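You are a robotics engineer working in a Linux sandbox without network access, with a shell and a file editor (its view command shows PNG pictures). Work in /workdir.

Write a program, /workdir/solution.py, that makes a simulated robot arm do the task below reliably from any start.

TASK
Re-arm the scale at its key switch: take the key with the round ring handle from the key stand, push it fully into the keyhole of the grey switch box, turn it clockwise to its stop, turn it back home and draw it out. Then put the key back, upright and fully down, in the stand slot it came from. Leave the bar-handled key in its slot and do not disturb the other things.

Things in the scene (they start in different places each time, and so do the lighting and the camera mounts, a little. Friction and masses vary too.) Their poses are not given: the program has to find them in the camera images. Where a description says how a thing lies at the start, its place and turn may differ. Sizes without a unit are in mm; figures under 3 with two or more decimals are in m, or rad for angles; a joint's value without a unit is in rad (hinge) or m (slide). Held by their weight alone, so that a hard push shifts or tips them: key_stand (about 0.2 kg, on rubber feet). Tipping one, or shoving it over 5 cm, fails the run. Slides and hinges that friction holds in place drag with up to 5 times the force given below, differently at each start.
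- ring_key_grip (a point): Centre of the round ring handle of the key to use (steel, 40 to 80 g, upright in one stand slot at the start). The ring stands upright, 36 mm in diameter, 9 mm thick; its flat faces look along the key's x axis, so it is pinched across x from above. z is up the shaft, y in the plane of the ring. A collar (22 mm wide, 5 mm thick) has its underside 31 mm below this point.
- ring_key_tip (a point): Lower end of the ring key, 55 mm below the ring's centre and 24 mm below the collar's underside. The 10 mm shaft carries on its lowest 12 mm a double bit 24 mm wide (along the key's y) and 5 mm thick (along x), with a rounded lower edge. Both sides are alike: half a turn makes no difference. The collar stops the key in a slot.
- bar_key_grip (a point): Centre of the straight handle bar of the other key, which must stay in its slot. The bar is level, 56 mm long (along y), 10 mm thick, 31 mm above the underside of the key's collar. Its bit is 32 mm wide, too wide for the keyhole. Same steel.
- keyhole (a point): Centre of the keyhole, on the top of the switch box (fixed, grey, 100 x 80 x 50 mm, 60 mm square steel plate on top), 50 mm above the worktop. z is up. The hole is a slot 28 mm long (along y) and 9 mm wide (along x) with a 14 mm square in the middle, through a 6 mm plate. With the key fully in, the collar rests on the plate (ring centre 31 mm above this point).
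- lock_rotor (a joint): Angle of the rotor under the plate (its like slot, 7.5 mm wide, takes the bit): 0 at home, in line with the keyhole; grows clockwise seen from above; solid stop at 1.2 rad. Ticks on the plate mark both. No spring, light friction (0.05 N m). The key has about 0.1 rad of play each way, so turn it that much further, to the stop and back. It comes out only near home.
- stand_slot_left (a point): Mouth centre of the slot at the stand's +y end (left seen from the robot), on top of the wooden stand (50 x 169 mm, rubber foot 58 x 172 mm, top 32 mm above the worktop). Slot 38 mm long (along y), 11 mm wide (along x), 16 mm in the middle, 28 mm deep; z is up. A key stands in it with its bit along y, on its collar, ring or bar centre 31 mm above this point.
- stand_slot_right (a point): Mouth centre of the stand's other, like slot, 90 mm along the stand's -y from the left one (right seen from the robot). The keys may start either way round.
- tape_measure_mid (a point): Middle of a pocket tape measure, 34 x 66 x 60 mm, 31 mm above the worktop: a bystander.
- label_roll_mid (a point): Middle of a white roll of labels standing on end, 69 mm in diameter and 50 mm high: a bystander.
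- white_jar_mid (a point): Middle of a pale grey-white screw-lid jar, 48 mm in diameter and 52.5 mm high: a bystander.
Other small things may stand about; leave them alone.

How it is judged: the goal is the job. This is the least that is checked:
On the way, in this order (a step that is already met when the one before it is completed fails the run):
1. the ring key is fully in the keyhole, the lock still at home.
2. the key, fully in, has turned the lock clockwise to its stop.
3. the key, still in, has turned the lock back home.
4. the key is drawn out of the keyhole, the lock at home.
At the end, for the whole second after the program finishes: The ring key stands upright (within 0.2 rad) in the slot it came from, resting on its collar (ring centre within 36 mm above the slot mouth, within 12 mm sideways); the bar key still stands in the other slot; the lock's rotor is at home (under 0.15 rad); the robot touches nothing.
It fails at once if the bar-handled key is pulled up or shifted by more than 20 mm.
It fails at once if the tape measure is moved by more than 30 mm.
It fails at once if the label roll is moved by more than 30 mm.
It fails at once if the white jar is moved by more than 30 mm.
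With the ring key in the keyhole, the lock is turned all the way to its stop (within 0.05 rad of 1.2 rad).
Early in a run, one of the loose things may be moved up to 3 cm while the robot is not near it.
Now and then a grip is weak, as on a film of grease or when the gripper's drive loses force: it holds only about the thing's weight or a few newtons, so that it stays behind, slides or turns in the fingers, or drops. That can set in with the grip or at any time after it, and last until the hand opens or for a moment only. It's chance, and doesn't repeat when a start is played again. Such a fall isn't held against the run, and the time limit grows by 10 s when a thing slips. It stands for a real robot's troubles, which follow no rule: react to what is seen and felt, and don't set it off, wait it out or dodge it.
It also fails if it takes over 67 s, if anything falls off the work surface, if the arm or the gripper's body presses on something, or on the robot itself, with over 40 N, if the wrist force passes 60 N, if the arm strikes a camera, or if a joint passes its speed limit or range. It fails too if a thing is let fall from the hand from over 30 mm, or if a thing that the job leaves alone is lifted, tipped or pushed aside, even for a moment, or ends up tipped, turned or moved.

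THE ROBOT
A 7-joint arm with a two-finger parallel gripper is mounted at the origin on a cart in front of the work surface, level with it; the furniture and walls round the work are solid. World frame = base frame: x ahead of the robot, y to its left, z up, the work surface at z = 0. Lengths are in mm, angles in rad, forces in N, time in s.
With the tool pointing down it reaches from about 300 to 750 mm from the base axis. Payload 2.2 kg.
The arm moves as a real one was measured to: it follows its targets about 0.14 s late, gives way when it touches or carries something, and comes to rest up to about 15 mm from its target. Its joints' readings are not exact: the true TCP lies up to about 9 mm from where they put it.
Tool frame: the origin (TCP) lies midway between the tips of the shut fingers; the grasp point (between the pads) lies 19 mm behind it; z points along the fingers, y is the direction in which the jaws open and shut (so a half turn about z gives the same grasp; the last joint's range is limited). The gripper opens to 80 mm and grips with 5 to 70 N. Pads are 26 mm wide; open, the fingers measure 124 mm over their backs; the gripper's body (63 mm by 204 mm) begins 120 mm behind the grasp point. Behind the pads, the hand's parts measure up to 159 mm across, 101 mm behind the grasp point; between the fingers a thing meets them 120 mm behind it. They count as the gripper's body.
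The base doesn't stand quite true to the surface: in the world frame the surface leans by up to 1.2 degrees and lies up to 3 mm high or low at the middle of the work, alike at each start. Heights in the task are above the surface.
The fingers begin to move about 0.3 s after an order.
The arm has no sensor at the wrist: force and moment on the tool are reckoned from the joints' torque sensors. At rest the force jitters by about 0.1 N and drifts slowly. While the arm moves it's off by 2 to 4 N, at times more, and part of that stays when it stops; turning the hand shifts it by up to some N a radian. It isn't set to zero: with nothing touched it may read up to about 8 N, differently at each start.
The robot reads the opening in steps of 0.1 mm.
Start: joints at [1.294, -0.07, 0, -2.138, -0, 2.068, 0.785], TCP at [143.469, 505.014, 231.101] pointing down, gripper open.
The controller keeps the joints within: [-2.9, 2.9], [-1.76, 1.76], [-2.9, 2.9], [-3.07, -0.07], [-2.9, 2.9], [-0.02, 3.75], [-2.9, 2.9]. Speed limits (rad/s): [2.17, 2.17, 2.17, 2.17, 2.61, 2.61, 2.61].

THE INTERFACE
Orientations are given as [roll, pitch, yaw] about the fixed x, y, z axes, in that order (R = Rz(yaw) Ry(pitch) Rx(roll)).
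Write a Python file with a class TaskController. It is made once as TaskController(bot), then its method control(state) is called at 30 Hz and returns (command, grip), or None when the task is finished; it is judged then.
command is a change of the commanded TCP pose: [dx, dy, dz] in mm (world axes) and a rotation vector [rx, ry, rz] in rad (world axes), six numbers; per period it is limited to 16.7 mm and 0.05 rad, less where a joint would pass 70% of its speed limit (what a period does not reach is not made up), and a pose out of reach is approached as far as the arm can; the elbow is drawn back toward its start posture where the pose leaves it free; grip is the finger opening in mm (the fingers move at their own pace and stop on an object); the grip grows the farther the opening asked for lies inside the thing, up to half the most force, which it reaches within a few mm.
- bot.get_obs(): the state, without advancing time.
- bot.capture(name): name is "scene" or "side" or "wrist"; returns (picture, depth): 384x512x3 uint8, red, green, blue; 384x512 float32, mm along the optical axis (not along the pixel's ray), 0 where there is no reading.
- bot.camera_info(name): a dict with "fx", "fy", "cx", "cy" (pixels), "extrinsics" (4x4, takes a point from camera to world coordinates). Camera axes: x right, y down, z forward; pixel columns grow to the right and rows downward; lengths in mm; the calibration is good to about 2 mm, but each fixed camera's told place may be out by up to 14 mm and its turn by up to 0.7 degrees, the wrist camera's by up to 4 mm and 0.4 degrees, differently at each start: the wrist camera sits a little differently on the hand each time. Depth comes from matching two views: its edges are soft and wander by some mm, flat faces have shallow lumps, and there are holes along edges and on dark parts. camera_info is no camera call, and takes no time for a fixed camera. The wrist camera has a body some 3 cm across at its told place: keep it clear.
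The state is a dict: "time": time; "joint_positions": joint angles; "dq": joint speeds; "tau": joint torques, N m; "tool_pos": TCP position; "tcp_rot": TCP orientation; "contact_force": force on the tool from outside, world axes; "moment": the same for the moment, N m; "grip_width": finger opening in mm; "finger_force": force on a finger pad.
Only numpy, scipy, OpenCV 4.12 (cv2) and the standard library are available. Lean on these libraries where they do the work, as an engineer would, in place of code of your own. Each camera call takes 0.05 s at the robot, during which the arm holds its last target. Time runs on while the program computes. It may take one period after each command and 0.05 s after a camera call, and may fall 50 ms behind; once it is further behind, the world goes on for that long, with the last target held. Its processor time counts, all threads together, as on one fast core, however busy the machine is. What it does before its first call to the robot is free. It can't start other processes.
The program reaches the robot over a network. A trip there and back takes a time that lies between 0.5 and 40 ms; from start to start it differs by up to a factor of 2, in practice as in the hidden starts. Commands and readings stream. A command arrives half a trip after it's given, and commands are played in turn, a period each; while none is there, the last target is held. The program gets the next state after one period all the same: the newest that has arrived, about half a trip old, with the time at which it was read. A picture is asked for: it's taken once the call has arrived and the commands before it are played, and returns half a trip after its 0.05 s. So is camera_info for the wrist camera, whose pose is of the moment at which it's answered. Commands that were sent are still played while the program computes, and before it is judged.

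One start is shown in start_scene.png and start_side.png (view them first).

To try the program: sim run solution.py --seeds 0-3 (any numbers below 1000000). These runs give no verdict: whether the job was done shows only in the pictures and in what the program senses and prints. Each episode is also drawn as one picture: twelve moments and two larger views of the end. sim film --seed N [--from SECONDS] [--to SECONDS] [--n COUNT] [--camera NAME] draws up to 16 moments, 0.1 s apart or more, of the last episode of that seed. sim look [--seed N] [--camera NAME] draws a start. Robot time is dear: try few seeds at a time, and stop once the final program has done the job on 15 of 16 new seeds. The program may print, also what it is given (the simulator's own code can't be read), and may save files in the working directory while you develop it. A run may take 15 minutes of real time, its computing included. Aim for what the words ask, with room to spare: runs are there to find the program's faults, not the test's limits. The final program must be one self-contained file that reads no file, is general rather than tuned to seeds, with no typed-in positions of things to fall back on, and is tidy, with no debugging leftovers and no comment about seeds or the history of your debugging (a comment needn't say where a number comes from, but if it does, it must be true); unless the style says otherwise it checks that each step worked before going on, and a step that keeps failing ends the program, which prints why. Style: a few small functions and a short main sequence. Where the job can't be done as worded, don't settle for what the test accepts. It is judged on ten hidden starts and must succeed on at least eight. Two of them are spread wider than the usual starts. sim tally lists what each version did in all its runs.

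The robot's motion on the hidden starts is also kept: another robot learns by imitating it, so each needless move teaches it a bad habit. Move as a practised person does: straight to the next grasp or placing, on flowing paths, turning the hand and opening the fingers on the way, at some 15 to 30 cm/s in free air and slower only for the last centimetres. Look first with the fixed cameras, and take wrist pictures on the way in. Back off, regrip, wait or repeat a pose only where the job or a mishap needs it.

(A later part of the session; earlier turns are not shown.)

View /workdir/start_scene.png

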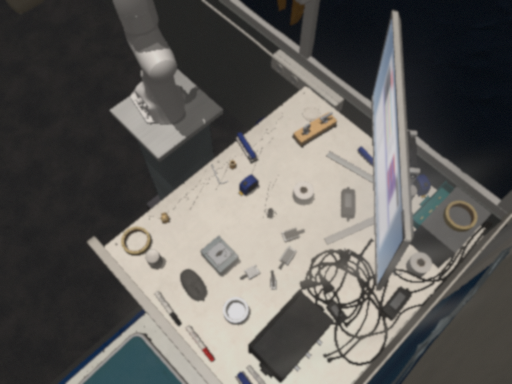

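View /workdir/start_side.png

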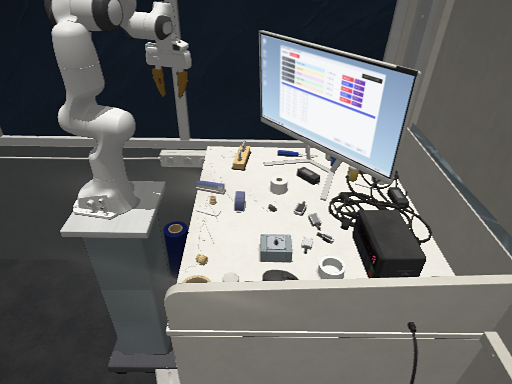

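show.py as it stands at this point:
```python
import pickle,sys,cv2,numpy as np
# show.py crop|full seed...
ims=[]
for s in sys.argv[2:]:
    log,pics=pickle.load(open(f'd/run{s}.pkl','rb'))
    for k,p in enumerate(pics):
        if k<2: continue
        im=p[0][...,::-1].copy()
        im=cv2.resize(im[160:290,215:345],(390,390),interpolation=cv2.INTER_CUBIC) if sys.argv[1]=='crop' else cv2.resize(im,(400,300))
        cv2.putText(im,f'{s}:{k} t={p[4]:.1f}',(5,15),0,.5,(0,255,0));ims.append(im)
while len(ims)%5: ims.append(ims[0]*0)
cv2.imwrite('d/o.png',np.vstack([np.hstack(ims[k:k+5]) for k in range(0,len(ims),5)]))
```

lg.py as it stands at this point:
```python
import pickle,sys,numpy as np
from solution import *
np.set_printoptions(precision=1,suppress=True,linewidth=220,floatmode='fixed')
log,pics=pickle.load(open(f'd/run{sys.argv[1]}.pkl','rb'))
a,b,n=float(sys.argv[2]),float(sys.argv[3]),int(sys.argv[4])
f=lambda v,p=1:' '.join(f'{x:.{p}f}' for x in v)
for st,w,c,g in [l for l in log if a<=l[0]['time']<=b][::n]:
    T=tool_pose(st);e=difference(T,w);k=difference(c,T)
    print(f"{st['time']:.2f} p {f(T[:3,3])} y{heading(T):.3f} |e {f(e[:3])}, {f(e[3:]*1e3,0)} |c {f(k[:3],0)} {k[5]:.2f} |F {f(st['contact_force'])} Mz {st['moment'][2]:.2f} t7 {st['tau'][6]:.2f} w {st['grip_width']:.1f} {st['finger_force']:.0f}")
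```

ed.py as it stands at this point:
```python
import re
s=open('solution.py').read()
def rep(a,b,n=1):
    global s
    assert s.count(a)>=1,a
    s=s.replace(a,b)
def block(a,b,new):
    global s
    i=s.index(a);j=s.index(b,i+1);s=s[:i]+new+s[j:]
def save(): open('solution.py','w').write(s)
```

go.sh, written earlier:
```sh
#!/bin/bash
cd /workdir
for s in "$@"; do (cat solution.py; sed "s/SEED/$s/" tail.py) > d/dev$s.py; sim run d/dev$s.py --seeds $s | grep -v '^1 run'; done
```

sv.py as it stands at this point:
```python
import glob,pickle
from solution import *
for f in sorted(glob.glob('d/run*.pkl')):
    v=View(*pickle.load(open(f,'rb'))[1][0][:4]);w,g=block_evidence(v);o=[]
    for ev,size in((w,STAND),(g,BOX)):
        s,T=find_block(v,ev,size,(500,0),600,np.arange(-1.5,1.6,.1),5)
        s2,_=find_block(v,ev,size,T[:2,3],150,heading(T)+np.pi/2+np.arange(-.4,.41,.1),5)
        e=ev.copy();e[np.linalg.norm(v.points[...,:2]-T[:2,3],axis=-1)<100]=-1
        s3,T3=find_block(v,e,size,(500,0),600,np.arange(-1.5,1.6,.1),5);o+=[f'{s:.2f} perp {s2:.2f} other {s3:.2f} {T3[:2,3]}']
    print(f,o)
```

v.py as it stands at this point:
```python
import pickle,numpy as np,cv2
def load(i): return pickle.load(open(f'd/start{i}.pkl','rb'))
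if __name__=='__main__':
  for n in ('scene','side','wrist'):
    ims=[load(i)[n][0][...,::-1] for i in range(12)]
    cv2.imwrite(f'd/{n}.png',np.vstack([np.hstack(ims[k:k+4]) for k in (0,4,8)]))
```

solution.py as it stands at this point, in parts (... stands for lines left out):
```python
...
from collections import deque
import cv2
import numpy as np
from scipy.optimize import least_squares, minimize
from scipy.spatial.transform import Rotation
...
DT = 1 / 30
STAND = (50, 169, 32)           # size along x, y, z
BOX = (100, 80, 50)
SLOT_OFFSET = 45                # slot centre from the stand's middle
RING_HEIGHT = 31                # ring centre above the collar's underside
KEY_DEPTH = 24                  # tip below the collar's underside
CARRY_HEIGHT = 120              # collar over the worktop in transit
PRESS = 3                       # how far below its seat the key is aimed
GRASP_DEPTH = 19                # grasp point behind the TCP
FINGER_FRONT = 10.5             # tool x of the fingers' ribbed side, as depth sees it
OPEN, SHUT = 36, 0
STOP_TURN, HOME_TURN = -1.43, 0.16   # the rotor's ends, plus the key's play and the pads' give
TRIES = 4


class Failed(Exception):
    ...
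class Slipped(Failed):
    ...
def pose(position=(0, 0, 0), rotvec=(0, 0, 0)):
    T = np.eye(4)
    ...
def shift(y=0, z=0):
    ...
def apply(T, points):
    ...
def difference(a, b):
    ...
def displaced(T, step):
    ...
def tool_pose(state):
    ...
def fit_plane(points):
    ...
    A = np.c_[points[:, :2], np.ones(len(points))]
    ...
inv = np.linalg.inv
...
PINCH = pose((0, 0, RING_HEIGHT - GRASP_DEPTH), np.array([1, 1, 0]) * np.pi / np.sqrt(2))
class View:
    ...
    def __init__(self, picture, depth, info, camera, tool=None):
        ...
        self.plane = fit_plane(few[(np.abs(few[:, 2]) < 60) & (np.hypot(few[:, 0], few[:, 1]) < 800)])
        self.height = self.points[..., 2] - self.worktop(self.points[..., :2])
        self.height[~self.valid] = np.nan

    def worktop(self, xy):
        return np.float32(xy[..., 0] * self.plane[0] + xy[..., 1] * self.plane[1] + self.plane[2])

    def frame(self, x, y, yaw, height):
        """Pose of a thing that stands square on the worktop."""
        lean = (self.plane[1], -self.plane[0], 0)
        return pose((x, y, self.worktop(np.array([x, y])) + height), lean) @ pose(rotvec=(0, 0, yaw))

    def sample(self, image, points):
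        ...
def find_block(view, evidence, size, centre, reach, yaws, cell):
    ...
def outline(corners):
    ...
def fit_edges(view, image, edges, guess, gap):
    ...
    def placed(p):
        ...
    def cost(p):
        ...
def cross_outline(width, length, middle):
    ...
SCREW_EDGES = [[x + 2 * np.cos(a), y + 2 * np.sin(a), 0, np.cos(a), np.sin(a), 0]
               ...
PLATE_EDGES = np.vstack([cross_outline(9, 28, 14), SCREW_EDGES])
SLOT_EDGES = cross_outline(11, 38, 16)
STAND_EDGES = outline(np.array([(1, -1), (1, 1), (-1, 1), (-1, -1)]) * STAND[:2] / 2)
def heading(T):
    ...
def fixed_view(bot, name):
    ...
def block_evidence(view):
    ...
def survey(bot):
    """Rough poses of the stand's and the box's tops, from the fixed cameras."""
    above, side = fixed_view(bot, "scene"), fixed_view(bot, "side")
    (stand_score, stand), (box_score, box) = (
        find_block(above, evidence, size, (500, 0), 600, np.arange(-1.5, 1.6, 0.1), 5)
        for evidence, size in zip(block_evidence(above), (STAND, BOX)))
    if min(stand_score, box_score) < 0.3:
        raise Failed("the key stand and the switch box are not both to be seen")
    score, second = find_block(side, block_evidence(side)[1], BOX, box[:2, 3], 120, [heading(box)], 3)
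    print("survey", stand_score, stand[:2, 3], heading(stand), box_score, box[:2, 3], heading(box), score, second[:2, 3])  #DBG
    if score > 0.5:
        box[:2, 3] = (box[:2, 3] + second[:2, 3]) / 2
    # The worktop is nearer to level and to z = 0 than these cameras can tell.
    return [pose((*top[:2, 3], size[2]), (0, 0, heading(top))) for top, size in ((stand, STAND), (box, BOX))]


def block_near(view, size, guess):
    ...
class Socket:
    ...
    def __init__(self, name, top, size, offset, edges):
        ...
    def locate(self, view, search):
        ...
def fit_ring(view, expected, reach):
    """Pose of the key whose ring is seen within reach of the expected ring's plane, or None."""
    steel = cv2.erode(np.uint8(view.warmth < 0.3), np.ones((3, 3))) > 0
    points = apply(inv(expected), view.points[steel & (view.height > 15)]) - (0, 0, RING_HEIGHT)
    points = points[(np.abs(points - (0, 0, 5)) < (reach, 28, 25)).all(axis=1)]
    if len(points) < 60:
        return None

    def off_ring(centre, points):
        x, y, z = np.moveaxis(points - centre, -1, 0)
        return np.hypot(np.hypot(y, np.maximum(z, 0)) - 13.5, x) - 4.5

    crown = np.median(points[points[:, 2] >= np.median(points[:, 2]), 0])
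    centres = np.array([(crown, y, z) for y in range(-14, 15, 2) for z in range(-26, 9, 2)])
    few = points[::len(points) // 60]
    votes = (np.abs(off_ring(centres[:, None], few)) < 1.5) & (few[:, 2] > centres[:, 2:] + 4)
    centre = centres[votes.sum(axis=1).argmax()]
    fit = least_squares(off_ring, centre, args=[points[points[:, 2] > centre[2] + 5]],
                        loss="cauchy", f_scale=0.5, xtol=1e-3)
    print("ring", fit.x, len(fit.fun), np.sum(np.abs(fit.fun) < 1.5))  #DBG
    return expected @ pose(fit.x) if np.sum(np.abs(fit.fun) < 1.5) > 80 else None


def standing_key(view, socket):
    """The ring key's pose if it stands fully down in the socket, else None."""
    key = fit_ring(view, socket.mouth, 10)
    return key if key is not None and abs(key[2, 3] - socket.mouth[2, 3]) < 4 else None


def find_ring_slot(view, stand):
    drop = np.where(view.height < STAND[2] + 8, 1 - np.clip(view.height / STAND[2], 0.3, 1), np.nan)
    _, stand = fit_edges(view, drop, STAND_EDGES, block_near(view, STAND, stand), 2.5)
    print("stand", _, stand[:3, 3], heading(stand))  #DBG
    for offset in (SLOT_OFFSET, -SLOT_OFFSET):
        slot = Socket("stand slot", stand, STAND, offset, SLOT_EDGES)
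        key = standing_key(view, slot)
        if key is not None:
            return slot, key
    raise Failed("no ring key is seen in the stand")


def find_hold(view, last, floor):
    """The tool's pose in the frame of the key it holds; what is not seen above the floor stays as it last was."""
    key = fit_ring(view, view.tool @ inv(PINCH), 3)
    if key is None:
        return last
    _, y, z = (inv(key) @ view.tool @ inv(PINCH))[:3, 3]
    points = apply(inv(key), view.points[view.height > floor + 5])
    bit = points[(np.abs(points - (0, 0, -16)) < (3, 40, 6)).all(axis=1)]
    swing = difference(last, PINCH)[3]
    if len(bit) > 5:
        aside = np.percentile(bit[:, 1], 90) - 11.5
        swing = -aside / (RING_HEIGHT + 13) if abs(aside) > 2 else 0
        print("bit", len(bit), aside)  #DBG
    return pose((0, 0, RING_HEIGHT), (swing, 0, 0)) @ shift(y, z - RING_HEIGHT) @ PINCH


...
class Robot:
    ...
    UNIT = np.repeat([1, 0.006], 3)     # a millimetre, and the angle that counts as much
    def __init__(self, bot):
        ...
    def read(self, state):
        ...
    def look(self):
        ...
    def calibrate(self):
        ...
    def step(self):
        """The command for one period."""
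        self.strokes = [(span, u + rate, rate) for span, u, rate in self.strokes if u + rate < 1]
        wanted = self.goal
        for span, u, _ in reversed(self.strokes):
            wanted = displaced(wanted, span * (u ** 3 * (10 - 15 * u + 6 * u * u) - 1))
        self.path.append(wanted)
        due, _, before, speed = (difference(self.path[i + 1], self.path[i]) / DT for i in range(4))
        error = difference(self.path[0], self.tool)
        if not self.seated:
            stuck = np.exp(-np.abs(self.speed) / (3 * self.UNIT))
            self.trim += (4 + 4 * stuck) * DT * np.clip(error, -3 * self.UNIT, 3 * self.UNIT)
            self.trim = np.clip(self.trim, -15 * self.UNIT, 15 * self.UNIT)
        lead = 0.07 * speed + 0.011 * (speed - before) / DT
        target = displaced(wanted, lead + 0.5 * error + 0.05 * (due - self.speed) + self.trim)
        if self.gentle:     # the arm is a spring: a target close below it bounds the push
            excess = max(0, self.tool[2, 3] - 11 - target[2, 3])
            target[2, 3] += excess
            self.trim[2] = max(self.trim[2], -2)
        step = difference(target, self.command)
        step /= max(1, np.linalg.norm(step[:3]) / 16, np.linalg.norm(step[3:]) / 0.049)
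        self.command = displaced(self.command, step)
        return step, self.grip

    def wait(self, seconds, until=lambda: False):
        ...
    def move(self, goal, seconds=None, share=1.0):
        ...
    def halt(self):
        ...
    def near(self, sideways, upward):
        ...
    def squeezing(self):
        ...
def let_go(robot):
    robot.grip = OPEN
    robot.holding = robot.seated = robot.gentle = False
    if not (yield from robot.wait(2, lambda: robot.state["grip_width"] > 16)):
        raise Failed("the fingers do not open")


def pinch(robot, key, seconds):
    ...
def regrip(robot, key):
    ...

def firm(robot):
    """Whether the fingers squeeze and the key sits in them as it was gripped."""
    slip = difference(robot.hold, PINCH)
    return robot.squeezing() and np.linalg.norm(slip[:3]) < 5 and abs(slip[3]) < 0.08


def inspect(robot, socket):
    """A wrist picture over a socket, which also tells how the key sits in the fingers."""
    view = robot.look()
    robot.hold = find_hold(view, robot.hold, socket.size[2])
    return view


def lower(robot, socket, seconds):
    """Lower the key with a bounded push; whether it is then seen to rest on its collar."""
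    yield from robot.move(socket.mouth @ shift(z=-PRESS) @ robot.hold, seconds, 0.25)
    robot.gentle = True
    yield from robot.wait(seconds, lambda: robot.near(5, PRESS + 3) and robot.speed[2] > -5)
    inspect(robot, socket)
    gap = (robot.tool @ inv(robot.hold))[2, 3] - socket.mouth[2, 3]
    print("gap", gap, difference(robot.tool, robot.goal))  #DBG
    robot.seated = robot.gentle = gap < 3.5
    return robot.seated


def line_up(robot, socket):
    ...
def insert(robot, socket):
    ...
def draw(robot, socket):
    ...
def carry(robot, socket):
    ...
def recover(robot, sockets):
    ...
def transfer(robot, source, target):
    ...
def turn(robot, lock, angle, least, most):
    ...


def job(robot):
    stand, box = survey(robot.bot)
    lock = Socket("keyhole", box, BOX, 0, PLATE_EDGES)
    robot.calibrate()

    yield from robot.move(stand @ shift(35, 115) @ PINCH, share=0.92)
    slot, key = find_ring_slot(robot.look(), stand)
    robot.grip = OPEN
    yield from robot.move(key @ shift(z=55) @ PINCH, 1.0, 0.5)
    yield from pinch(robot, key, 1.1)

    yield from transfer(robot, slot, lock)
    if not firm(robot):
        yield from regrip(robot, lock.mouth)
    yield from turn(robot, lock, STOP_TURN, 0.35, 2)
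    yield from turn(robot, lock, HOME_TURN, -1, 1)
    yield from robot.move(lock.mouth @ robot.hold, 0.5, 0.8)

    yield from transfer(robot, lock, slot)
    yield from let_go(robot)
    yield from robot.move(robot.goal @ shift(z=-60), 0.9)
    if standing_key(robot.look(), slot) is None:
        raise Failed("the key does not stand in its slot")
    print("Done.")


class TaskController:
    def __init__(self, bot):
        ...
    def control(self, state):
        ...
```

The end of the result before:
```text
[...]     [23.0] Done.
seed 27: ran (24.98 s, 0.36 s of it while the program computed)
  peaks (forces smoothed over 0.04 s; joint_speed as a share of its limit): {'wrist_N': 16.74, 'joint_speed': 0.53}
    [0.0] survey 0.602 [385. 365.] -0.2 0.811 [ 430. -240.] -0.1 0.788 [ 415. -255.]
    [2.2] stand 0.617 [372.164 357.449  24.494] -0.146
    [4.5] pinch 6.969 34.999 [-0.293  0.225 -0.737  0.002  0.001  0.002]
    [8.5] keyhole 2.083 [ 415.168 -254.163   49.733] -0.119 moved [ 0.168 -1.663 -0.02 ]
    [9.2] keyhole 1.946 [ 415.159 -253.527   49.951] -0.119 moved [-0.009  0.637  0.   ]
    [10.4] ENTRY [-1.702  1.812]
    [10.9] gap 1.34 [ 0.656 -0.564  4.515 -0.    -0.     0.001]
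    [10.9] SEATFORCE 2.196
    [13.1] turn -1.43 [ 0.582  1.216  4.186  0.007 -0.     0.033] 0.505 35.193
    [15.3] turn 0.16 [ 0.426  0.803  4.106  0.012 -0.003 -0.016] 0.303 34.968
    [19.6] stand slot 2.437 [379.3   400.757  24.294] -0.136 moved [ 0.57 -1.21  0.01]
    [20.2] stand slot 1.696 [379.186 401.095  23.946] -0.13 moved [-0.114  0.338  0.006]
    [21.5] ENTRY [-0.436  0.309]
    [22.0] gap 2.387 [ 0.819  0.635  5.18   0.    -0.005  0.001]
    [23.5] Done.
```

```bash
cd /workdir; sed -n '/^seed 20: /,/Stopped/p;/^seed 24: /,/Stopped/p' d/out.txt | grep -e ring -e bit; python3 show.py crop 20 24
```

View /workdir/d/o.png

```text
    [2.8] ring [-0.661 -1.829 -3.217] 721 266
    [5.8] ring [-1.843  8.586  0.813] 1105 580
    [8.2] ring [-1.729  8.369  0.752] 1104 557
    [8.2] bit 7 -1.264
    [8.7] ring [-1.683  8.379  0.914] 1098 597
    [11.4] ring [-1.687  7.181  1.268] 1115 582
    [12.0] ring [2.053 6.677 1.061] 1121 537
    [14.7] ring [1.692 7.089 0.926] 1114 541
    [15.3] ring [2.389 7.962 0.738] 1104 570
    [18.0] ring [1.631 7.4   1.134] 1106 558
    [18.0] bit 6 0.955
    [18.6] ring [-1.744  7.135  1.028] 1085 572
    [21.3] ring [-1.674  7.769  1.002] 1095 586
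    [3.1] ring [-0.322 -1.674 -3.398] 745 290
    [6.1] ring [-1.248  4.791  1.342] 1234 563
    [8.4] ring [-1.248  4.811  1.26 ] 1248 548
    [9.1] ring [-1.332  3.924  1.122] 1195 564
    [11.8] ring [2.061 7.111 0.983] 1254 565
    [12.4] ring [-1.352  5.375  1.089] 1235 573
    [12.4] bit 10 2.041
    [15.2] ring [-1.471  5.004  1.357] 1202 569
    [15.8] ring [-1.476  5.55   1.18 ] 1210 569
    [15.8] bit 6 1.621
    [18.5] ring [-1.533  3.963  1.327] 1204 565
    [19.1] ring [-1.557  4.     1.519] 1196 555
    [19.1] bit 8 3.729
    [21.8] ring [1.821 6.146 1.248] 1227 580
```

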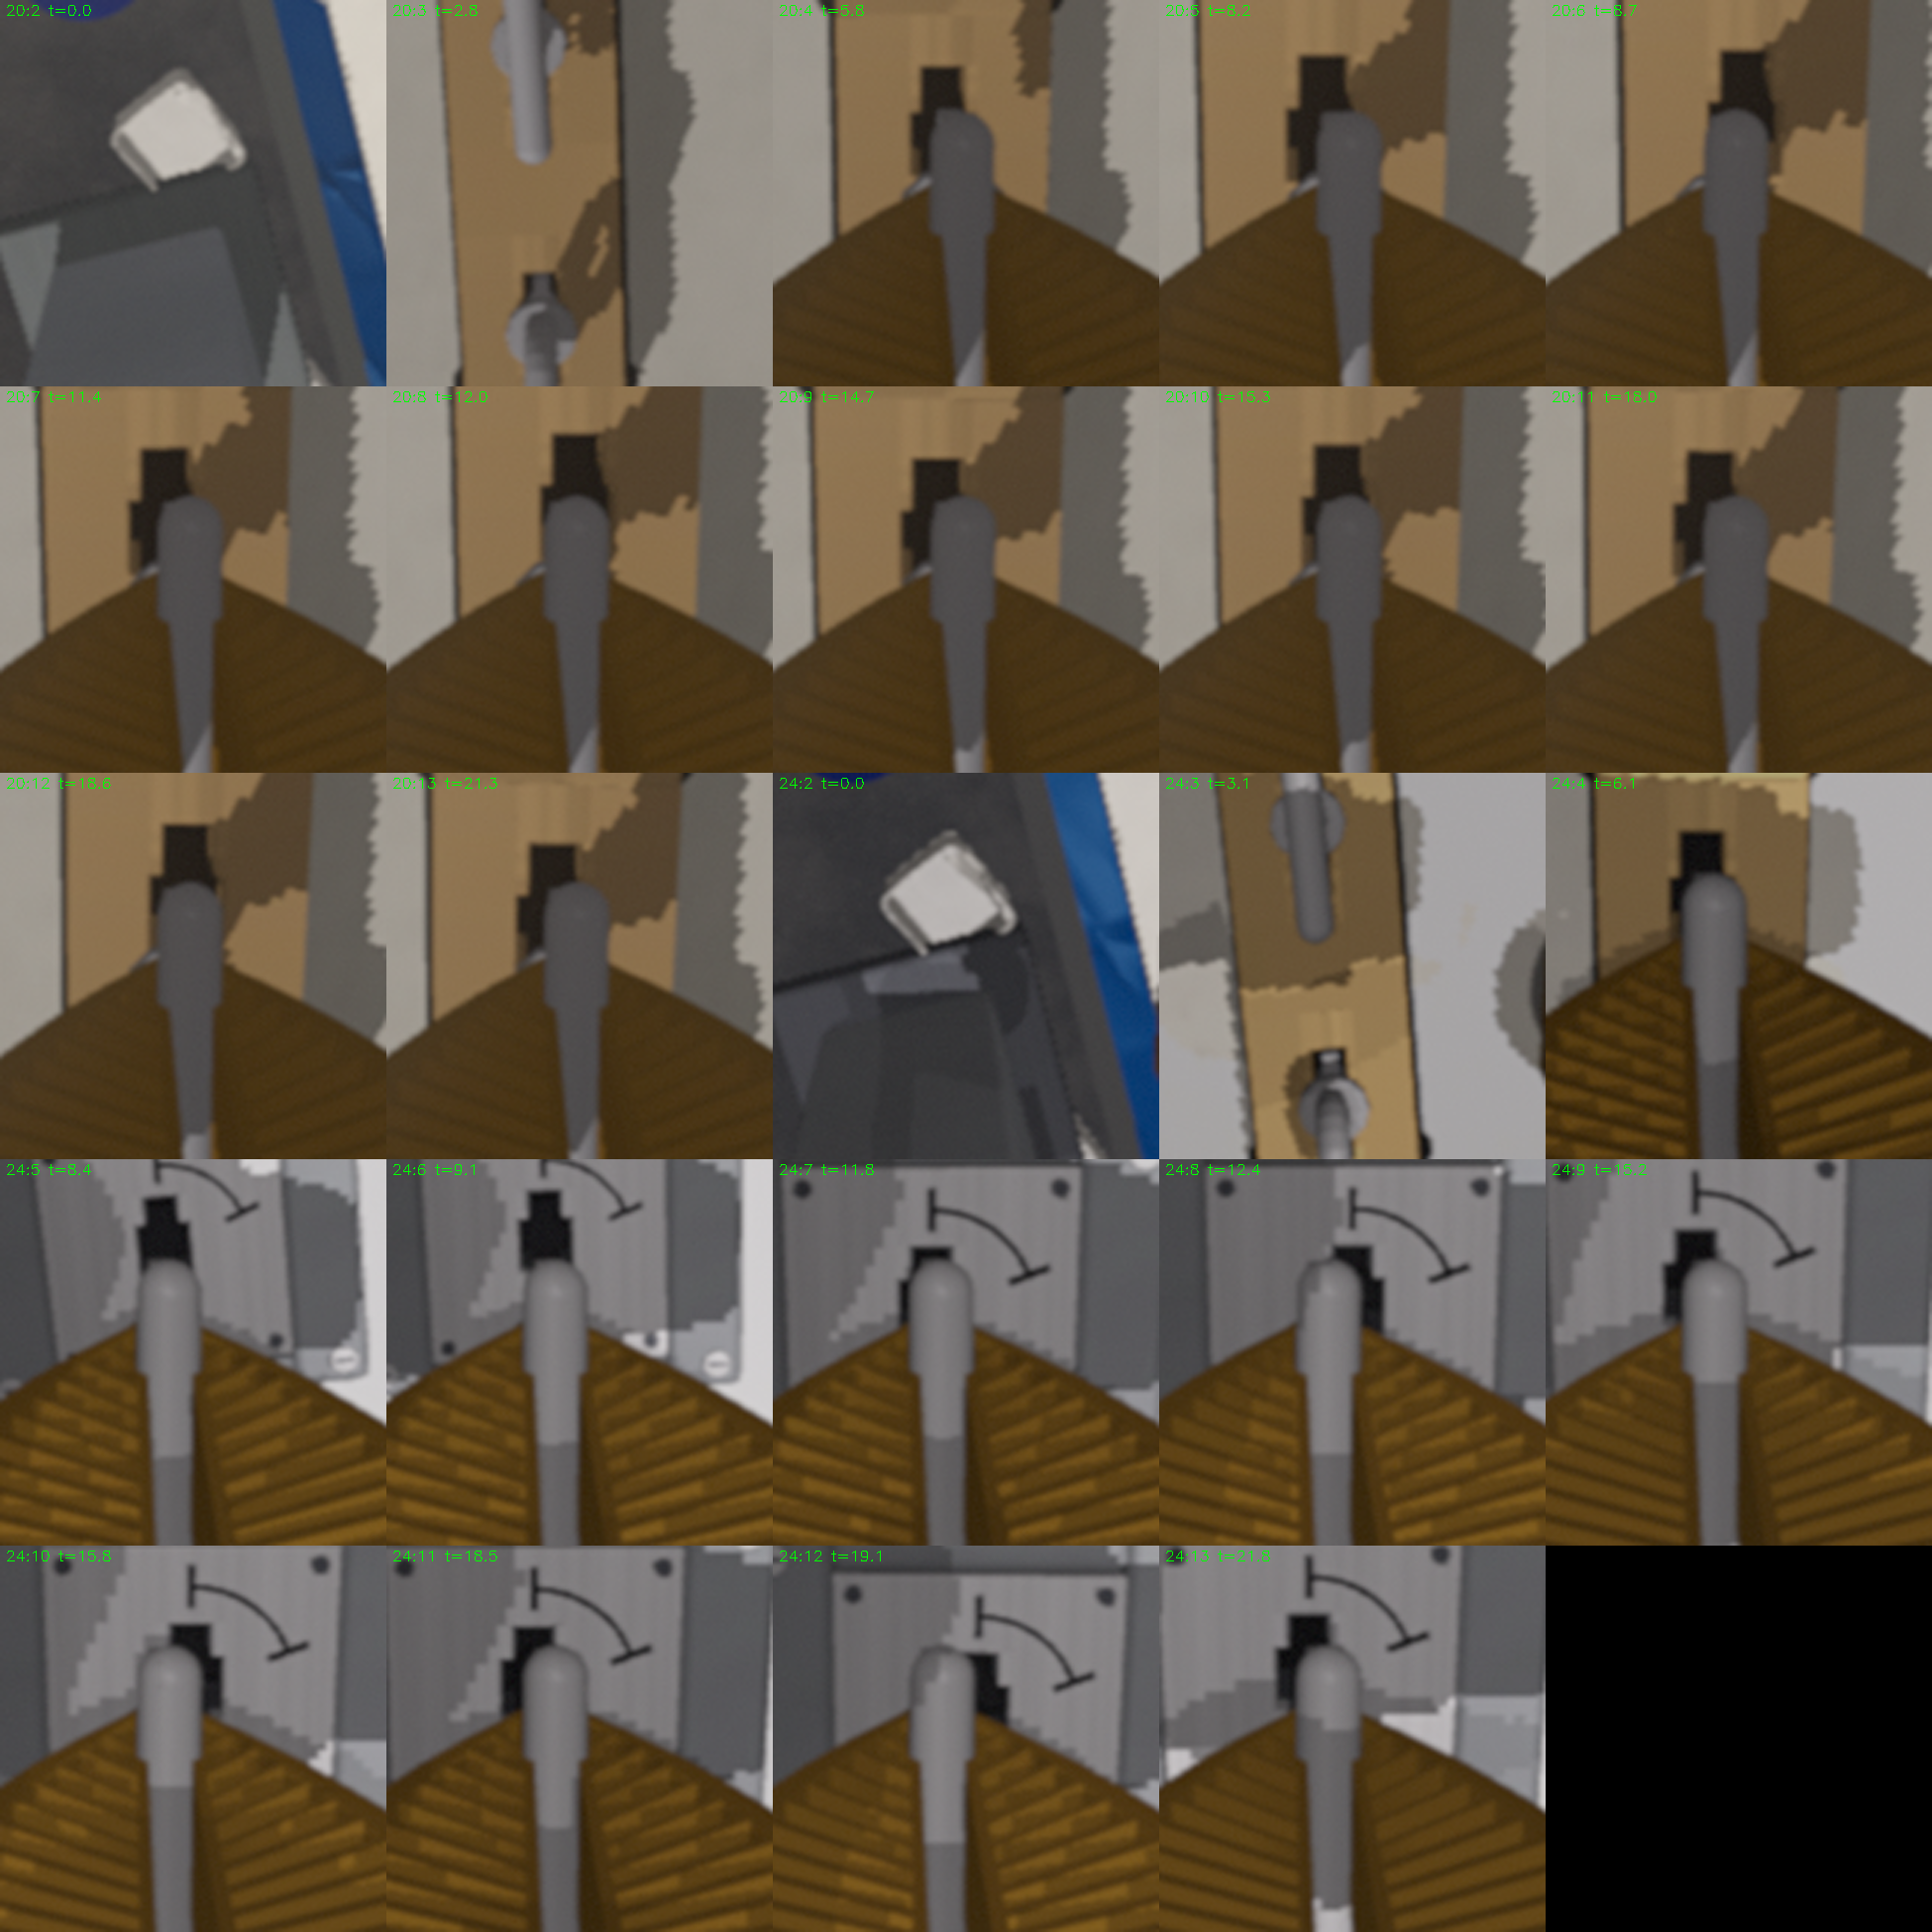

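```bash
cd /workdir; python3 lg.py 26 8.3 11.6 3 | cut -d'M' -f1; echo; python3 lg.py 21 8.3 11.2 3| cut -d'M' -f1;  echo; python3 lg.py 27 21.5 22.8 3| cut -d'M' -f1
```

```text
8.30 p 549.8 -209.5 131.1 y1.569 |e -1.7 4.9 -0.9, -3 3 -1 |c 9 -7 3 0.01 |F 0.0 -1.0 -1.9 
8.50 p 553.1 -216.6 131.5 y1.571 |e 1.2 -0.5 -0.5, 0 1 -0 |c 5 0 2 0.02 |F 1.9 -0.0 -1.2 
8.60 p 553.6 -217.0 131.7 y1.572 |e 1.5 -1.1 0.3, 3 2 -10 |c 5 2 1 0.04 |F 1.6 -0.7 -1.3 
8.70 p 554.2 -215.3 131.2 y1.583 |e 1.8 -0.6 1.1, 9 4 -22 |c 3 -0 -0 0.06 |F 0.8 -0.1 -0.7 
8.80 p 555.1 -212.6 130.7 y1.602 |e 2.4 0.2 2.4, 18 7 -36 |c 1 -3 -2 0.07 |F 0.6 -1.7 -1.0 
8.90 p 557.3 -211.4 130.2 y1.625 |e 4.1 -0.5 3.9, 21 6 -47 |c -4 -2 -4 0.07 |F -0.0 -0.3 -1.1 
9.09 p 557.7 -211.0 124.7 y1.670 |e 4.3 -1.5 -0.1, 10 5 -27 |c -4 -2 3 0.03 |F 0.9 -0.8 -0.5 
9.19 p 556.9 -209.6 122.3 y1.679 |e 3.3 -0.8 -0.2, 11 8 -32 |c -4 -4 2 0.04 |F 0.9 1.5 -2.5 
9.29 p 557.7 -210.2 121.5 y1.689 |e 4.0 -1.5 2.9, 7 5 -26 |c -7 -1 -3 0.04 |F 0.3 -0.4 -0.2 
9.39 p 557.9 -210.8 119.1 y1.701 |e 4.1 -2.2 5.4, 2 1 -18 |c -8 1 -4 0.04 |F 1.6 -1.0 0.4 
9.49 p 556.2 -209.7 114.7 y1.712 |e 2.4 -1.1 5.4, 1 0 -9 |c -6 -1 -1 0.03 |F 1.2 0.2 -2.5 
9.59 p 554.6 -208.3 110.8 y1.718 |e 0.7 0.2 4.8, 1 1 -4 |c -4 -3 -1 0.02 |F 2.5 0.3 -1.2 
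9.69 p 553.9 -207.7 108.4 y1.722 |e 0.0 0.9 5.5, 0 -1 -1 |c -3 -4 -4 0.02 |F 2.0 0.5 -0.1 
9.79 p 553.4 -207.5 106.5 y1.724 |e -0.6 1.2 7.0, 0 -2 2 |c -2 -5 -7 0.02 |F 0.6 0.2 -1.5 
9.89 p 552.3 -207.4 103.9 y1.725 |e -1.7 1.4 8.4, 1 -3 2 |c 0 -6 -10 0.01 |F 0.5 -0.2 -0.9 
9.99 p 551.6 -207.6 100.4 y1.725 |e -2.5 1.3 9.2, 1 -3 2 |c 2 -6 -11 0.01 |F 1.8 -0.7 -1.4 
10.09 p 551.7 -208.1 95.9 y1.725 |e -2.5 0.9 9.0, 1 -2 3 |c 3 -6 -11 0.01 |F 1.1 -0.3 -0.9 
10.19 p 551.9 -208.4 90.6 y1.725 |e -2.3 0.7 8.1, 0 -1 3 |c 4 -6 -11 0.01 |F 0.4 -0.9 -0.3 
10.29 p 552.8 -208.6 85.5 y1.726 |e -1.5 0.6 7.1, -0 -1 4 |c 4 -7 -11 0.00 |F 1.0 -1.2 0.6 
10.39 p 553.4 -208.7 80.3 y1.727 |e -1.0 0.6 5.7, -1 -1 4 |c 3 -7 -9 0.00 |F -0.7 0.8 0.0 
10.49 p 553.5 -209.0 75.3 y1.726 |e -0.9 0.4 4.1, -0 0 4 |c 4 -7 -6 -0.00 |F 1.7 0.5 -1.4 
10.59 p 553.7 -209.3 71.2 y1.726 |e -0.8 0.1 2.8, -0 1 4 |c 4 -6 -4 -0.00 |F 2.7 0.7 -1.2 
10.69 p 553.8 -209.5 68.2 y1.726 |e -0.7 -0.0 2.0, 1 1 3 |c 5 -6 -2 -0.01 |F 1.5 1.1 -0.3 
10.79 p 554.2 -209.7 67.1 y1.726 |e -0.4 -0.2 2.4, 1 0 4 |c 4 -6 -4 -0.01 |F 0.7 0.4 0.6 
10.98 p 554.7 -209.8 67.0 y1.727 |e 0.1 -0.3 3.3, 1 -2 9 |c 4 -6 -5 -0.03 |F -0.3 0.8 2.0 
11.08 p 554.8 -209.9 67.0 y1.722 |e 0.2 -0.4 3.7, 1 -2 22 |c 4 -6 -6 -0.06 |F 0.7 0.2 3.4 
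11.18 p 555.0 -209.9 67.0 y1.703 |e 0.4 -0.4 3.9, 1 -2 41 |c 3 -5 -6 -0.10 |F 1.6 1.1 2.8 
11.28 p 555.1 -210.0 67.0 y1.669 |e 0.6 -0.5 3.9, -0 -2 68 |c 3 -5 -6 -0.14 |F 0.7 -0.5 1.1 
11.38 p 555.2 -210.0 67.0 y1.615 |e 0.8 -0.6 3.9, -1 -2 98 |c 3 -5 -6 -0.19 |F -1.6 -0.3 1.5 
11.48 p 555.2 -210.0 67.0 y1.544 |e 0.8 -0.7 3.9, -1 -1 132 |c 3 -5 -6 -0.24 |F -3.8 0.5 4.1 
11.58 p 554.8 -210.2 66.9 y1.453 |e 0.6 -0.9 3.8, -2 1 164 |c 3 -5 -6 -0.28 |F -4.2 1.5 8.3 

8.31 p 516.7 -196.1 131.9 y1.273 |e -3.1 7.0 -0.1, -4 5 1 |c 9 -9 2 0.00 |F -2.0 0.4 -0.3 
8.51 p 519.9 -206.2 131.5 y1.270 |e -0.1 -1.4 -0.5, -1 3 -1 |c 5 1 2 0.01 |F -0.3 0.5 -0.3 
8.61 p 520.8 -206.1 131.4 y1.271 |e 0.5 -2.0 -0.0, 1 5 -0 |c 5 2 1 0.01 |F -0.9 -0.1 -0.6 
8.71 p 521.3 -204.6 131.2 y1.273 |e 0.7 -2.5 1.0, 5 9 2 |c 4 3 -0 0.00 |F -0.8 -0.4 -0.9 
8.81 p 522.2 -202.9 131.0 y1.276 |e 1.1 -3.6 2.6, 11 13 5 |c 2 4 -2 -0.01 |F -1.4 -0.9 -0.1 
8.91 p 524.9 -201.5 130.5 y1.280 |e 3.3 -5.0 3.8, 14 11 8 |c -3 6 -4 -0.02 |F -0.8 1.1 -0.4 
9.10 p 526.2 -195.7 123.9 y1.279 |e 4.2 -1.4 -1.2, 16 5 7 |c -4 -2 5 -0.01 |F -1.1 0.7 -0.1 
9.20 p 525.6 -193.5 121.6 y1.278 |e 3.4 -0.1 -1.3, 17 8 4 |c -4 -4 3 -0.01 |F 0.4 1.9 -0.8 
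9.30 p 526.4 -194.9 121.2 y1.280 |e 4.1 -1.4 2.2, 10 4 0 |c -7 -0 -1 -0.01 |F -0.3 -0.2 -0.3 
9.40 p 526.4 -195.6 119.0 y1.280 |e 4.0 -1.9 4.9, 5 -0 -6 |c -8 1 -2 -0.01 |F 0.6 -0.5 1.4 
9.50 p 524.6 -194.4 115.1 y1.283 |e 2.1 -0.5 5.4, 3 -1 -8 |c -6 -1 -1 -0.01 |F -1.3 1.4 1.2 
9.60 p 523.0 -193.2 111.6 y1.286 |e 0.4 0.9 5.2, 1 -1 -6 |c -4 -3 -1 -0.01 |F -1.4 -0.0 -0.2 
9.70 p 522.2 -192.7 109.4 y1.288 |e -0.4 1.5 6.1, 1 -2 -5 |c -3 -4 -5 -0.01 |F -0.8 2.1 0.0 
9.80 p 521.5 -192.7 107.7 y1.288 |e -1.2 1.5 7.8, 0 -3 -4 |c -1 -5 -9 -0.00 |F -3.1 1.4 -1.4 
9.90 p 520.5 -192.8 105.2 y1.288 |e -2.3 1.5 9.3, -0 -4 -5 |c 1 -6 -11 0.00 |F -0.7 1.3 -0.0 
10.00 p 520.1 -193.1 101.5 y1.288 |e -2.8 1.3 9.8, -0 -4 -5 |c 3 -7 -11 0.01 |F -0.5 1.4 -0.2 
10.10 p 520.3 -193.5 96.8 y1.288 |e -2.7 1.0 9.4, -1 -2 -5 |c 4 -7 -11 0.01 |F -0.9 0.7 0.9 
10.20 p 520.6 -193.7 91.6 y1.288 |e -2.5 0.9 8.6, -1 -0 -4 |c 5 -7 -11 0.01 |F -0.5 0.6 -0.7 
10.30 p 521.2 -193.9 86.4 y1.289 |e -2.0 0.8 7.5, -2 1 -4 |c 5 -7 -11 0.01 |F 1.1 1.0 -1.7 
10.40 p 521.7 -194.2 81.1 y1.289 |e -1.6 0.5 6.0, -3 1 -4 |c 6 -7 -9 0.02 |F -1.1 1.5 1.1 
10.50 p 522.0 -194.7 75.8 y1.290 |e -1.3 0.1 4.2, -3 2 -3 |c 6 -6 -6 0.02 |F -1.1 -1.9 -1.8 
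10.60 p 522.2 -195.2 71.4 y1.292 |e -1.3 -0.4 2.5, -3 2 -0 |c 7 -6 -4 0.01 |F -0.3 1.2 -1.1 
10.70 p 522.3 -195.5 68.3 y1.293 |e -1.2 -0.6 1.6, -3 2 1 |c 7 -5 -2 0.01 |F -0.1 1.3 0.7 
10.80 p 523.0 -195.8 67.4 y1.294 |e -0.5 -0.8 2.3, -2 1 1 |c 6 -4 -4 0.01 |F -0.8 1.0 2.3 
10.99 p 523.7 -195.8 67.3 y1.294 |e 0.1 -0.8 3.1, -1 -1 6 |c 6 -4 -5 -0.01 |F -2.3 1.1 3.8 
11.09 p 523.7 -195.9 67.2 y1.293 |e 0.1 -0.9 3.5, -1 -1 24 |c 6 -4 -5 -0.05 |F -2.6 1.7 4.3 
11.19 p 523.7 -196.0 67.2 y1.286 |e 0.1 -1.0 3.7, -2 -1 55 |c 6 -4 -6 -0.11 |F -2.1 1.8 3.9 

21.50 p 378.4 401.3 54.5 y1.440 |e -0.1 -0.0 5.9, -0 -0 -0 |c 1 1 -10 -0.00 |F 0.1 -0.3 1.1 
21.60 p 378.2 401.0 50.3 y1.440 |e -0.4 -0.2 5.7, -0 -0 0 |c 1 1 -9 -0.00 |F 0.0 1.0 0.0 
21.70 p 378.4 401.1 46.2 y1.440 |e -0.3 -0.2 5.4, -0 -0 0 |c 1 1 -9 -0.00 |F 0.6 0.9 -0.0 
21.80 p 378.6 401.1 42.3 y1.440 |e -0.2 -0.1 4.6, -0 -0 -0 |c 1 1 -8 -0.00 |F -0.3 1.8 -2.0 
21.90 p 378.8 401.0 38.7 y1.440 |e -0.0 -0.2 3.6, -1 -0 -0 |c 1 1 -6 -0.00 |F 0.2 0.0 0.7 
22.00 p 379.0 401.0 35.7 y1.440 |e 0.1 -0.2 2.6, -1 -1 0 |c 0 2 -4 -0.00 |F -4.4 -1.0 10.2 
22.19 p 380.0 401.9 35.7 y1.442 |e 1.0 0.8 4.0, 0 -6 2 |c -1 -0 -8 -0.01 |F -1.6 -0.7 6.4 
22.29 p 380.0 401.9 35.7 y1.443 |e 1.0 0.8 4.7, -1 -7 2 |c -2 -1 -11 -0.01 |F -2.5 -0.6 8.5 
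22.39 p 380.0 401.9 35.6 y1.443 |e 1.1 0.8 4.9, -1 -8 3 |c -3 -1 -14 -0.01 |F -2.8 -1.1 10.5 
22.49 p 380.1 401.9 35.5 y1.444 |e 1.1 0.7 4.9, -2 -8 3 |c -4 -2 -16 -0.02 |F -3.0 -1.4 12.0 
22.59 p 379.9 400.7 32.9 y1.441 |e 0.9 -0.4 2.3, -3 -7 1 |c -4 0 -11 -0.01 |F -1.7 1.1 7.0 
22.69 p 383.0 400.5 32.1 y1.435 |e 4.0 -0.6 0.8, 2 -10 -5 |c -12 1 -8 0.00 |F -0.5 -0.7 9.7 
22.79 p 385.0 400.0 32.4 y1.428 |e 6.1 -1.2 -2.8, 5 -11 -12 |c -15 2 -1 0.01 |F 1.5 -0.1 9.1
```

```bash
cd /workdir; python3 - <<'E'
from ed import *
block('def find_ring_slot','def find_hold','''def find_ring_slot(view, stand):
    """The slot with the taller handle, and the pose of the ring key in it."""
    drop = np.where(view.height < STAND[2] + 8, 1 - np.clip(view.height / STAND[2], 0.3, 1), np.nan)
    _, stand = fit_edges(view, drop, STAND_EDGES, block_near(view, STAND, stand), 2.5)
    points = apply(inv(stand), view.points[view.height > STAND[2]])
    tall = {y: np.sum((np.abs(points - (0, y, RING_HEIGHT + 16)) < (10, 20, 6)).all(axis=1))
            for y in (SLOT_OFFSET, -SLOT_OFFSET)}
    print("stand", _, stand[:3, 3], heading(stand), tall)  #DBG
    slot = Socket("stand slot", stand, STAND, max(tall, key=tall.get), SLOT_EDGES)
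    key = standing_key(view, slot)
    if key is None:
        raise Failed("no ring key is seen in the stand")
    return slot, key


''')
rep("    return expected @ pose(fit.x) if np.sum(np.abs(fit.fun) < 1.5) > 80 else None","    on_ring = np.abs(fit.fun) < 1.5\n    return expected @ pose(fit.x) if on_ring.sum() > 80 and on_ring.mean() > 0.6 else None")
rep('''    robot.grip = OPEN
    robot.holding = robot.seated = robot.gentle = False
''','''    """Ease off whatever the arm pushes with, and open the fingers."""
    robot.grip, robot.holding = OPEN, False
    yield from robot.move(robot.tool, 0.3)
''')
rep('''do not open")
''','''do not open")
    robot.seated = robot.gentle = False
''')
rep("GRASP_DEPTH = 19                # grasp point behind the TCP","GRASP_DEPTH = 17.5              # ring centre behind the TCP, with the fingertips clear of the collar")
rep('''    lock = Socket("keyhole", box, BOX, 0, PLATE_EDGES)
''','')
rep('''    slot, key = find_ring_slot(robot.look(), stand)
''','''    view = robot.look()
    slot, key = find_ring_slot(view, stand)
    lock = Socket("keyhole", view.frame(*box[:2, 3], heading(box), BOX[2]), BOX, 0, PLATE_EDGES)
''')
rep('''    inspect(robot, socket)
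    gap = (robot.tool @ inv(robot.hold))[2, 3] - socket.mouth[2, 3]
''','''    view = inspect(robot, socket)
    gap = view.height_of(view.tool @ inv(robot.hold)) - socket.size[2]
''')
rep("abs(key[2, 3] - socket.mouth[2, 3]) < 4","abs(view.height_of(key) - socket.size[2]) < 4")
rep("gap < 3.5","gap < 2.5")
rep('''    def frame(''','''    def height_of(self, T):
        return T[2, 3] - self.worktop(T[:2, 3])

    def frame(''')
rep("(500, 0), 600,","(300, 0), 560,")
rep("0.5 * error + 0.05 * (due","0.6 * error + 0.06 * (due")
save()
E
cat > chk.py <<'E'
import glob,pickle
import solution
from solution import *
np.set_printoptions(precision=1,suppress=True)
for f in sorted(glob.glob('d/run*.pkl')):
    pics=pickle.load(open(f,'rb'))[1];v=View(*pics[0][:4]);s,T=find_block(v,block_evidence(v)[0],STAND,(300,0),560,np.arange(-1.5,1.6,.1),5)
    o=[];solution.print=lambda *a:o.append(a)
    find_ring_slot(View(*[p for p in pics if p[4]>1][0][:4]),T);print(f,[int(x) for x in o[1][-1].values()],o[2][1],round(o[2][3]/o[2][2],2))
E
python3 chk.py;  ./go.sh 20 21 24 26 27 > d/out.txt; grep -e ': ran' -e peaks -e ENTRY -e gap -e turn -e Done -e Stop -e GRIP -e Recov d/out.txt; python3 lg.py 27 21.7 24 3| cut -d'M' -f1
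```

```text
d/run0.pkl [0, 278] [-0.2  0.1 -0. ] 0.9
d/run1.pkl [327, 0] [-0.9 -0.5 -0.2] 0.89
d/run10.pkl [246, 0] [ 0.9 -0.  -0.2] 0.85
d/run11.pkl [346, 0] [-0.2 -1.2  0.5] 0.92
d/run2.pkl [0, 251] [ 1.3 -1.1  0.3] 0.9
d/run20.pkl [0, 245] [-0.2 -0.2 -0.2] 0.84
d/run21.pkl [0, 221] [ 0.4 -0.6  0. ] 0.87
d/run22.pkl [287, 0] [ 0.7 -0.5 -0.3] 0.89
d/run23.pkl [288, 0] [ 0.2 -1.3  0. ] 0.86
d/run24.pkl [0, 232] [-1.  -1.   0.2] 0.81
d/run25.pkl [0, 249] [-0.8 -0.1  0.3] 0.85
d/run26.pkl [312, 0] [ 0.5 -1.4  0.6] 0.88
d/run27.pkl [269, 0] [ 0.5 -1.   0.5] 0.84
d/run3.pkl [0, 253] [ 0.1  0.4 -0.2] 0.87
d/run4.pkl [272, 0] [-0.6 -1.1 -0.8] 0.82
d/run5.pkl [0, 256] [ 0.1  0.3 -0.3] 0.9
d/run6.pkl [0, 199] [ 0.2  0.3 -1.1] 0.88
d/run7.pkl [274, 0] [ 1.1 -0.9 -0. ] 0.86
d/run8.pkl [0, 238] [-0.4 -1.1  0.5] 0.85
d/run9.pkl [0, 268] [-1.  -0.7  0.3] 0.87
seed 20: ran (23.47 s, 0.32 s of it while the program computed)
  peaks (forces smoothed over 0.04 s; joint_speed as a share of its limit): {'wrist_N': 15.65, 'joint_speed': 0.54}
    [9.8] ENTRY [-0.21   0.515]
    [10.5] gap 0.147 [ 0.882 -0.47   3.203 -0.001 -0.002  0.   ]
    [12.6] turn -1.43 [-0.263  1.327  3.065  0.005  0.002  0.031] 0.505 35.302
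    [14.8] turn 0.16 [ 0.26   2.619  3.153  0.003 -0.004 -0.01 ] 0.303 35.078
    [20.0] ENTRY [-0.512  0.464]
    [20.6] gap 0.731 [ 1.05   0.425  4.169  0.    -0.003  0.   ]
    [22.0] Done.
seed 21: ran (23.58 s, 0.36 s of it while the program computed)
  peaks (forces smoothed over 0.04 s; joint_speed as a share of its limit): {'wrist_N': 12.39, 'joint_speed': 0.53}
    [10.1] ENTRY [-0.599  0.799]
    [10.8] gap 0.706 [ 0.522 -0.286  3.441  0.    -0.002 -0.002]
    [12.9] turn -1.43 [-1.561  1.766  3.6   -0.003  0.003  0.026] 0.505 35.441
    [15.1] turn 0.16 [ 0.761  2.22   3.48   0.002 -0.002 -0.019] 0.202 35.016
    [20.0] ENTRY [-0.902  0.232]
    [20.6] gap 0.922 [ 0.959  0.393  4.05  -0.    -0.002  0.   ]
    [22.1] Done.
seed 24: ran (23.47 s, 0.38 s of it while the program computed)
  peaks (forces smoothed over 0.04 s; joint_speed as a share of its limit): {'wrist_N': 15.55, 'joint_speed': 0.54}
    [10.1] ENTRY [-0.373  0.649]
    [10.8] gap 0.094 [ 0.86  -0.378  2.973 -0.    -0.002 -0.   ]
    [12.9] turn -1.43 [-0.568  0.986  2.9    0.002  0.     0.033] 0.505 35.431
    [15.1] turn 0.16 [ 0.841  0.61   2.873  0.003 -0.003 -0.011] 0.202 35.058
    [19.9] ENTRY [-0.502  0.443]
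    [20.6] gap 0.771 [ 0.693  0.149  3.549 -0.001 -0.002  0.   ]
    [22.0] Done.
seed 26: ran (24.45 s, 0.36 s of it while the program computed)
  peaks (forces smoothed over 0.04 s; joint_speed as a share of its limit): {'wrist_N': 12.37, 'joint_speed': 0.53}
    [10.1] ENTRY [-0.352  0.427]
    [10.7] gap 0.699 [ 0.791 -0.466  3.856 -0.    -0.003  0.005]
    [12.9] turn -1.43 [-1.998  0.596  3.701 -0.003  0.006  0.029] 0.606 35.399
    [15.1] turn 0.16 [ 0.193  1.879  3.786  0.001 -0.003 -0.017] 0.303 35.108
    [20.9] ENTRY [-0.743  0.076]
    [21.5] gap 0.855 [ 0.828  0.808  4.461  0.001 -0.003  0.   ]
    [23.0] Done.
seed 27: ran (24.96 s, 0.3 s of it while the program computed)
  peaks (forces smoothed over 0.04 s; joint_speed as a share of its limit): {'wrist_N': 16.71, 'joint_speed': 0.54}
    [10.3] ENTRY [-0.319  0.809]
    [10.9] gap 1.116 [ 0.329 -0.185  4.45   0.    -0.001  0.   ]
    [13.0] turn -1.43 [-0.256  1.841  4.561  0.006 -0.003  0.029] 0.505 35.166
    [15.2] turn 0.16 [ 0.255  1.019  4.569  0.012 -0.005 -0.017] 0.404 35.012
    [21.4] ENTRY [-0.631  0.057]
    [22.0] gap 1.579 [ 0.918  0.85   5.334  0.    -0.005  0.001]
    [23.5] Done.
21.71 p 378.5 401.8 46.3 y1.412 |e -0.1 -0.0 5.1, -0 -0 -0 |c 1 1 -8 -0.01 |F 0.4 -0.4 -0.5 
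21.81 p 378.6 401.9 42.4 y1.412 |e -0.1 0.0 4.2, -0 -0 -0 |c 1 1 -7 -0.01 |F -0.2 1.3 -2.4 
21.91 p 378.8 401.8 39.0 y1.413 |e 0.0 0.0 3.2, -1 -0 -0 |c 0 1 -5 -0.01 |F -0.1 -0.4 0.5 
22.01 p 379.2 402.1 37.3 y1.413 |e 0.4 0.3 3.2, -0 -2 0 |c -1 -0 -6 -0.01 |F -2.1 -0.5 5.3 
22.20 p 380.0 402.8 37.3 y1.414 |e 0.8 0.6 2.3, -0 -4 1 |c -0 1 -1 -0.01 |F -2.0 -0.7 6.9 
22.30 p 380.1 402.9 37.3 y1.415 |e 0.4 0.3 0.1, -1 -3 1 |c -1 -0 -3 -0.01 |F -1.9 -1.0 7.1 
22.40 p 380.4 403.1 37.3 y1.415 |e 0.6 0.5 -0.1, -1 -4 2 |c -1 0 -1 -0.01 |F -2.4 -1.5 8.5 
22.50 p 380.4 403.1 37.3 y1.416 |e 0.6 0.5 -0.1, -2 -6 3 |c -1 0 -1 -0.01 |F -0.3 -0.7 1.8 
22.60 p 381.0 402.4 36.9 y1.416 |e 1.2 -0.3 -0.5, -4 -7 2 |c -2 2 -0 -0.01 |F -0.7 0.8 -0.6 
22.70 p 381.6 401.6 36.8 y1.415 |e 1.9 -1.0 -2.2, -5 -8 1 |c -4 3 7 -0.01 |F -1.4 0.1 0.1 
22.80 p 381.5 401.6 36.7 y1.414 |e 2.0 -1.1 -7.5, -5 -8 1 |c -5 4 19 -0.01 |F -1.3 0.4 0.2 
22.90 p 380.5 403.0 37.4 y1.408 |e 1.3 0.2 -16.0, -1 -5 -6 |c -4 1 34 0.01 |F -0.3 0.9 -1.0 
23.00 p 380.3 403.9 42.9 y1.405 |e 1.5 1.1 -22.4, 1 -3 -9 |c -5 -0 41 0.01 |F -1.2 -0.0 -1.5 
23.10 p 380.5 403.8 54.6 y1.406 |e 2.1 0.9 -22.9, -1 -2 -7 |c -7 -1 37 0.01 |F 2.0 0.5 -0.8 
23.20 p 380.7 404.4 69.2 y1.408 |e 2.6 1.4 -18.6, 2 -3 -6 |c -9 -2 27 0.01 |F 0.1 0.6 1.9 
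23.30 p 379.6 404.1 81.8 y1.411 |e 1.8 1.0 -12.8, 2 -5 -3 |c -7 -2 18 0.01 |F -0.7 1.5 0.4 
23.40 p 378.0 403.4 90.1 y1.412 |e 0.3 0.3 -7.0, 1 -4 -1 |c -5 -1 12 0.01 |F -1.4 1.3 1.2 
23.50 p 377.4 403.0 94.4 y1.414 |e -0.3 -0.2 -3.0, 1 -3 -0 |c -5 -0 10 0.01 |F 0.3 1.0 0.3
```

```bash
cd /workdir; for s in $(seq 100 179); do sim look --seed $s --camera scene; done > d/look.txt; head -2 d/look.txt; cat > lk.py <<'E'
import re,pickle
from solution import *
info=pickle.load(open('d/start1.pkl','rb'))['scene'][2];E=info['extrinsics'];R=[]
for f in re.findall(r'/workdir\S+png',open('d/look.txt').read()):
    im=np.float32(cv2.resize(cv2.imread(f),(512,384)))+1;w=(im[...,2]-im[...,0])/(im[...,2]+im[...,0]);w-=np.median(w[150:250,230:330])
    m=np.uint8((w>.13)&(im[...,2]>90));m[:80]=0;m[190:]=0;m[:,:240]=0;m[:,365:]=0;m=cv2.morphologyEx(m,cv2.MORPH_CLOSE,np.ones((5,5)))
    n,l,st,c=cv2.connectedComponentsWithStats(m);u,v=c[1+st[1:,4].argmax()]
    r=E[:3,:3]@[(u-info['cx'])/info['fx'],(v-info['cy'])/info['fy'],1];R.append((E[:3,3]+r*(25-E[2,3])/r[2])[:2]-[8,3])
R=np.array(R);print(R.min(0),R.max(0),R.mean(0));print(R[np.argsort(-R.sum(1))[:10]].round())
for i in range(4):
    p,d,inf=pickle.load(open(f'd/start{i}.pkl','rb'))['side'];v=View(p,d,inf,inf['extrinsics']);P=v.points[v.valid]
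    P=P[(P[:,2]>220)&(P[:,2]<330)&(P[:,0]>500)&(P[:,0]<850)&(P[:,1]>200)&(P[:,1]<480)];print(np.polyfit(P[:,1]-400,P[:,0],1))
E
python3 lk.py
```

```text
picture: /workdir/pics/look_1.png
picture: /workdir/pics/look_2.png
[362.24875159  59.9071394 ] [605.35447686 383.49681677] [477.55867647 256.7084818 ]
[[518. 356.]
 [483. 375.]
 [519. 319.]
 [466. 367.]
 [456. 370.]
 [514. 311.]
 [488. 333.]
 [437. 383.]
 [481. 336.]
 [509. 303.]]
[ -0.86271819 648.96264379]
[ -0.86026609 657.50673316]
[ -0.86524347 661.54932452]
[ -0.87158732 661.8663752 ]
```

```bash
cd /workdir; cat >> lk.py <<'E'
s=R@[.756,.654];k=np.argsort(-s)[:8];print(np.c_[k+100,R[k],758-s[k]].round());k=np.argsort(R[:,1])[:4];print(np.c_[k+100,R[k]].round())
p,d,inf=pickle.load(open(f'd/start1.pkl','rb'))['side'];v=View(p,d,inf,inf['extrinsics']);P=v.points[v.valid]
for z in range(120,540,30):
    Q=P[(abs(P[:,2]-z)<15)&(P[:,0]>500)&(P[:,0]<850)&(P[:,1]>300)&(P[:,1]<480)];print(z,len(Q),np.median(Q[:,:2]@[.756,.654]) if len(Q) else 0)
E
python3 lk.py | tail -26; sed -i 's/robot.move(stand @ shift(35, 115) @ PINCH/robot.move(stand @ pose((-25, 35, 115)) @ PINCH/' solution.py
```

```text
[[116. 518. 356. 134.]
 [148. 483. 375. 148.]
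 [160. 519. 319. 157.]
 [128. 466. 367. 166.]
 [168. 514. 311. 166.]
 [143. 456. 370. 171.]
 [106. 488. 333. 172.]
 [107. 605. 197. 172.]]
[[119. 511.  60.]
 [144. 501.  95.]
 [108. 477. 115.]
 [103. 544. 124.]]
120 189 767.9814094848633
150 242 765.9242007751466
180 231 767.8046665649414
210 231 763.5536909179688
240 259 761.2955793457031
270 267 758.4059732666016
300 289 756.1962910766601
330 295 755.9131049194336
360 294 754.7188454589843
390 277 747.8003659057617
420 315 745.2139520874024
450 353 745.880258605957
480 362 745.5393751831054
510 117 744.8562238769531
```

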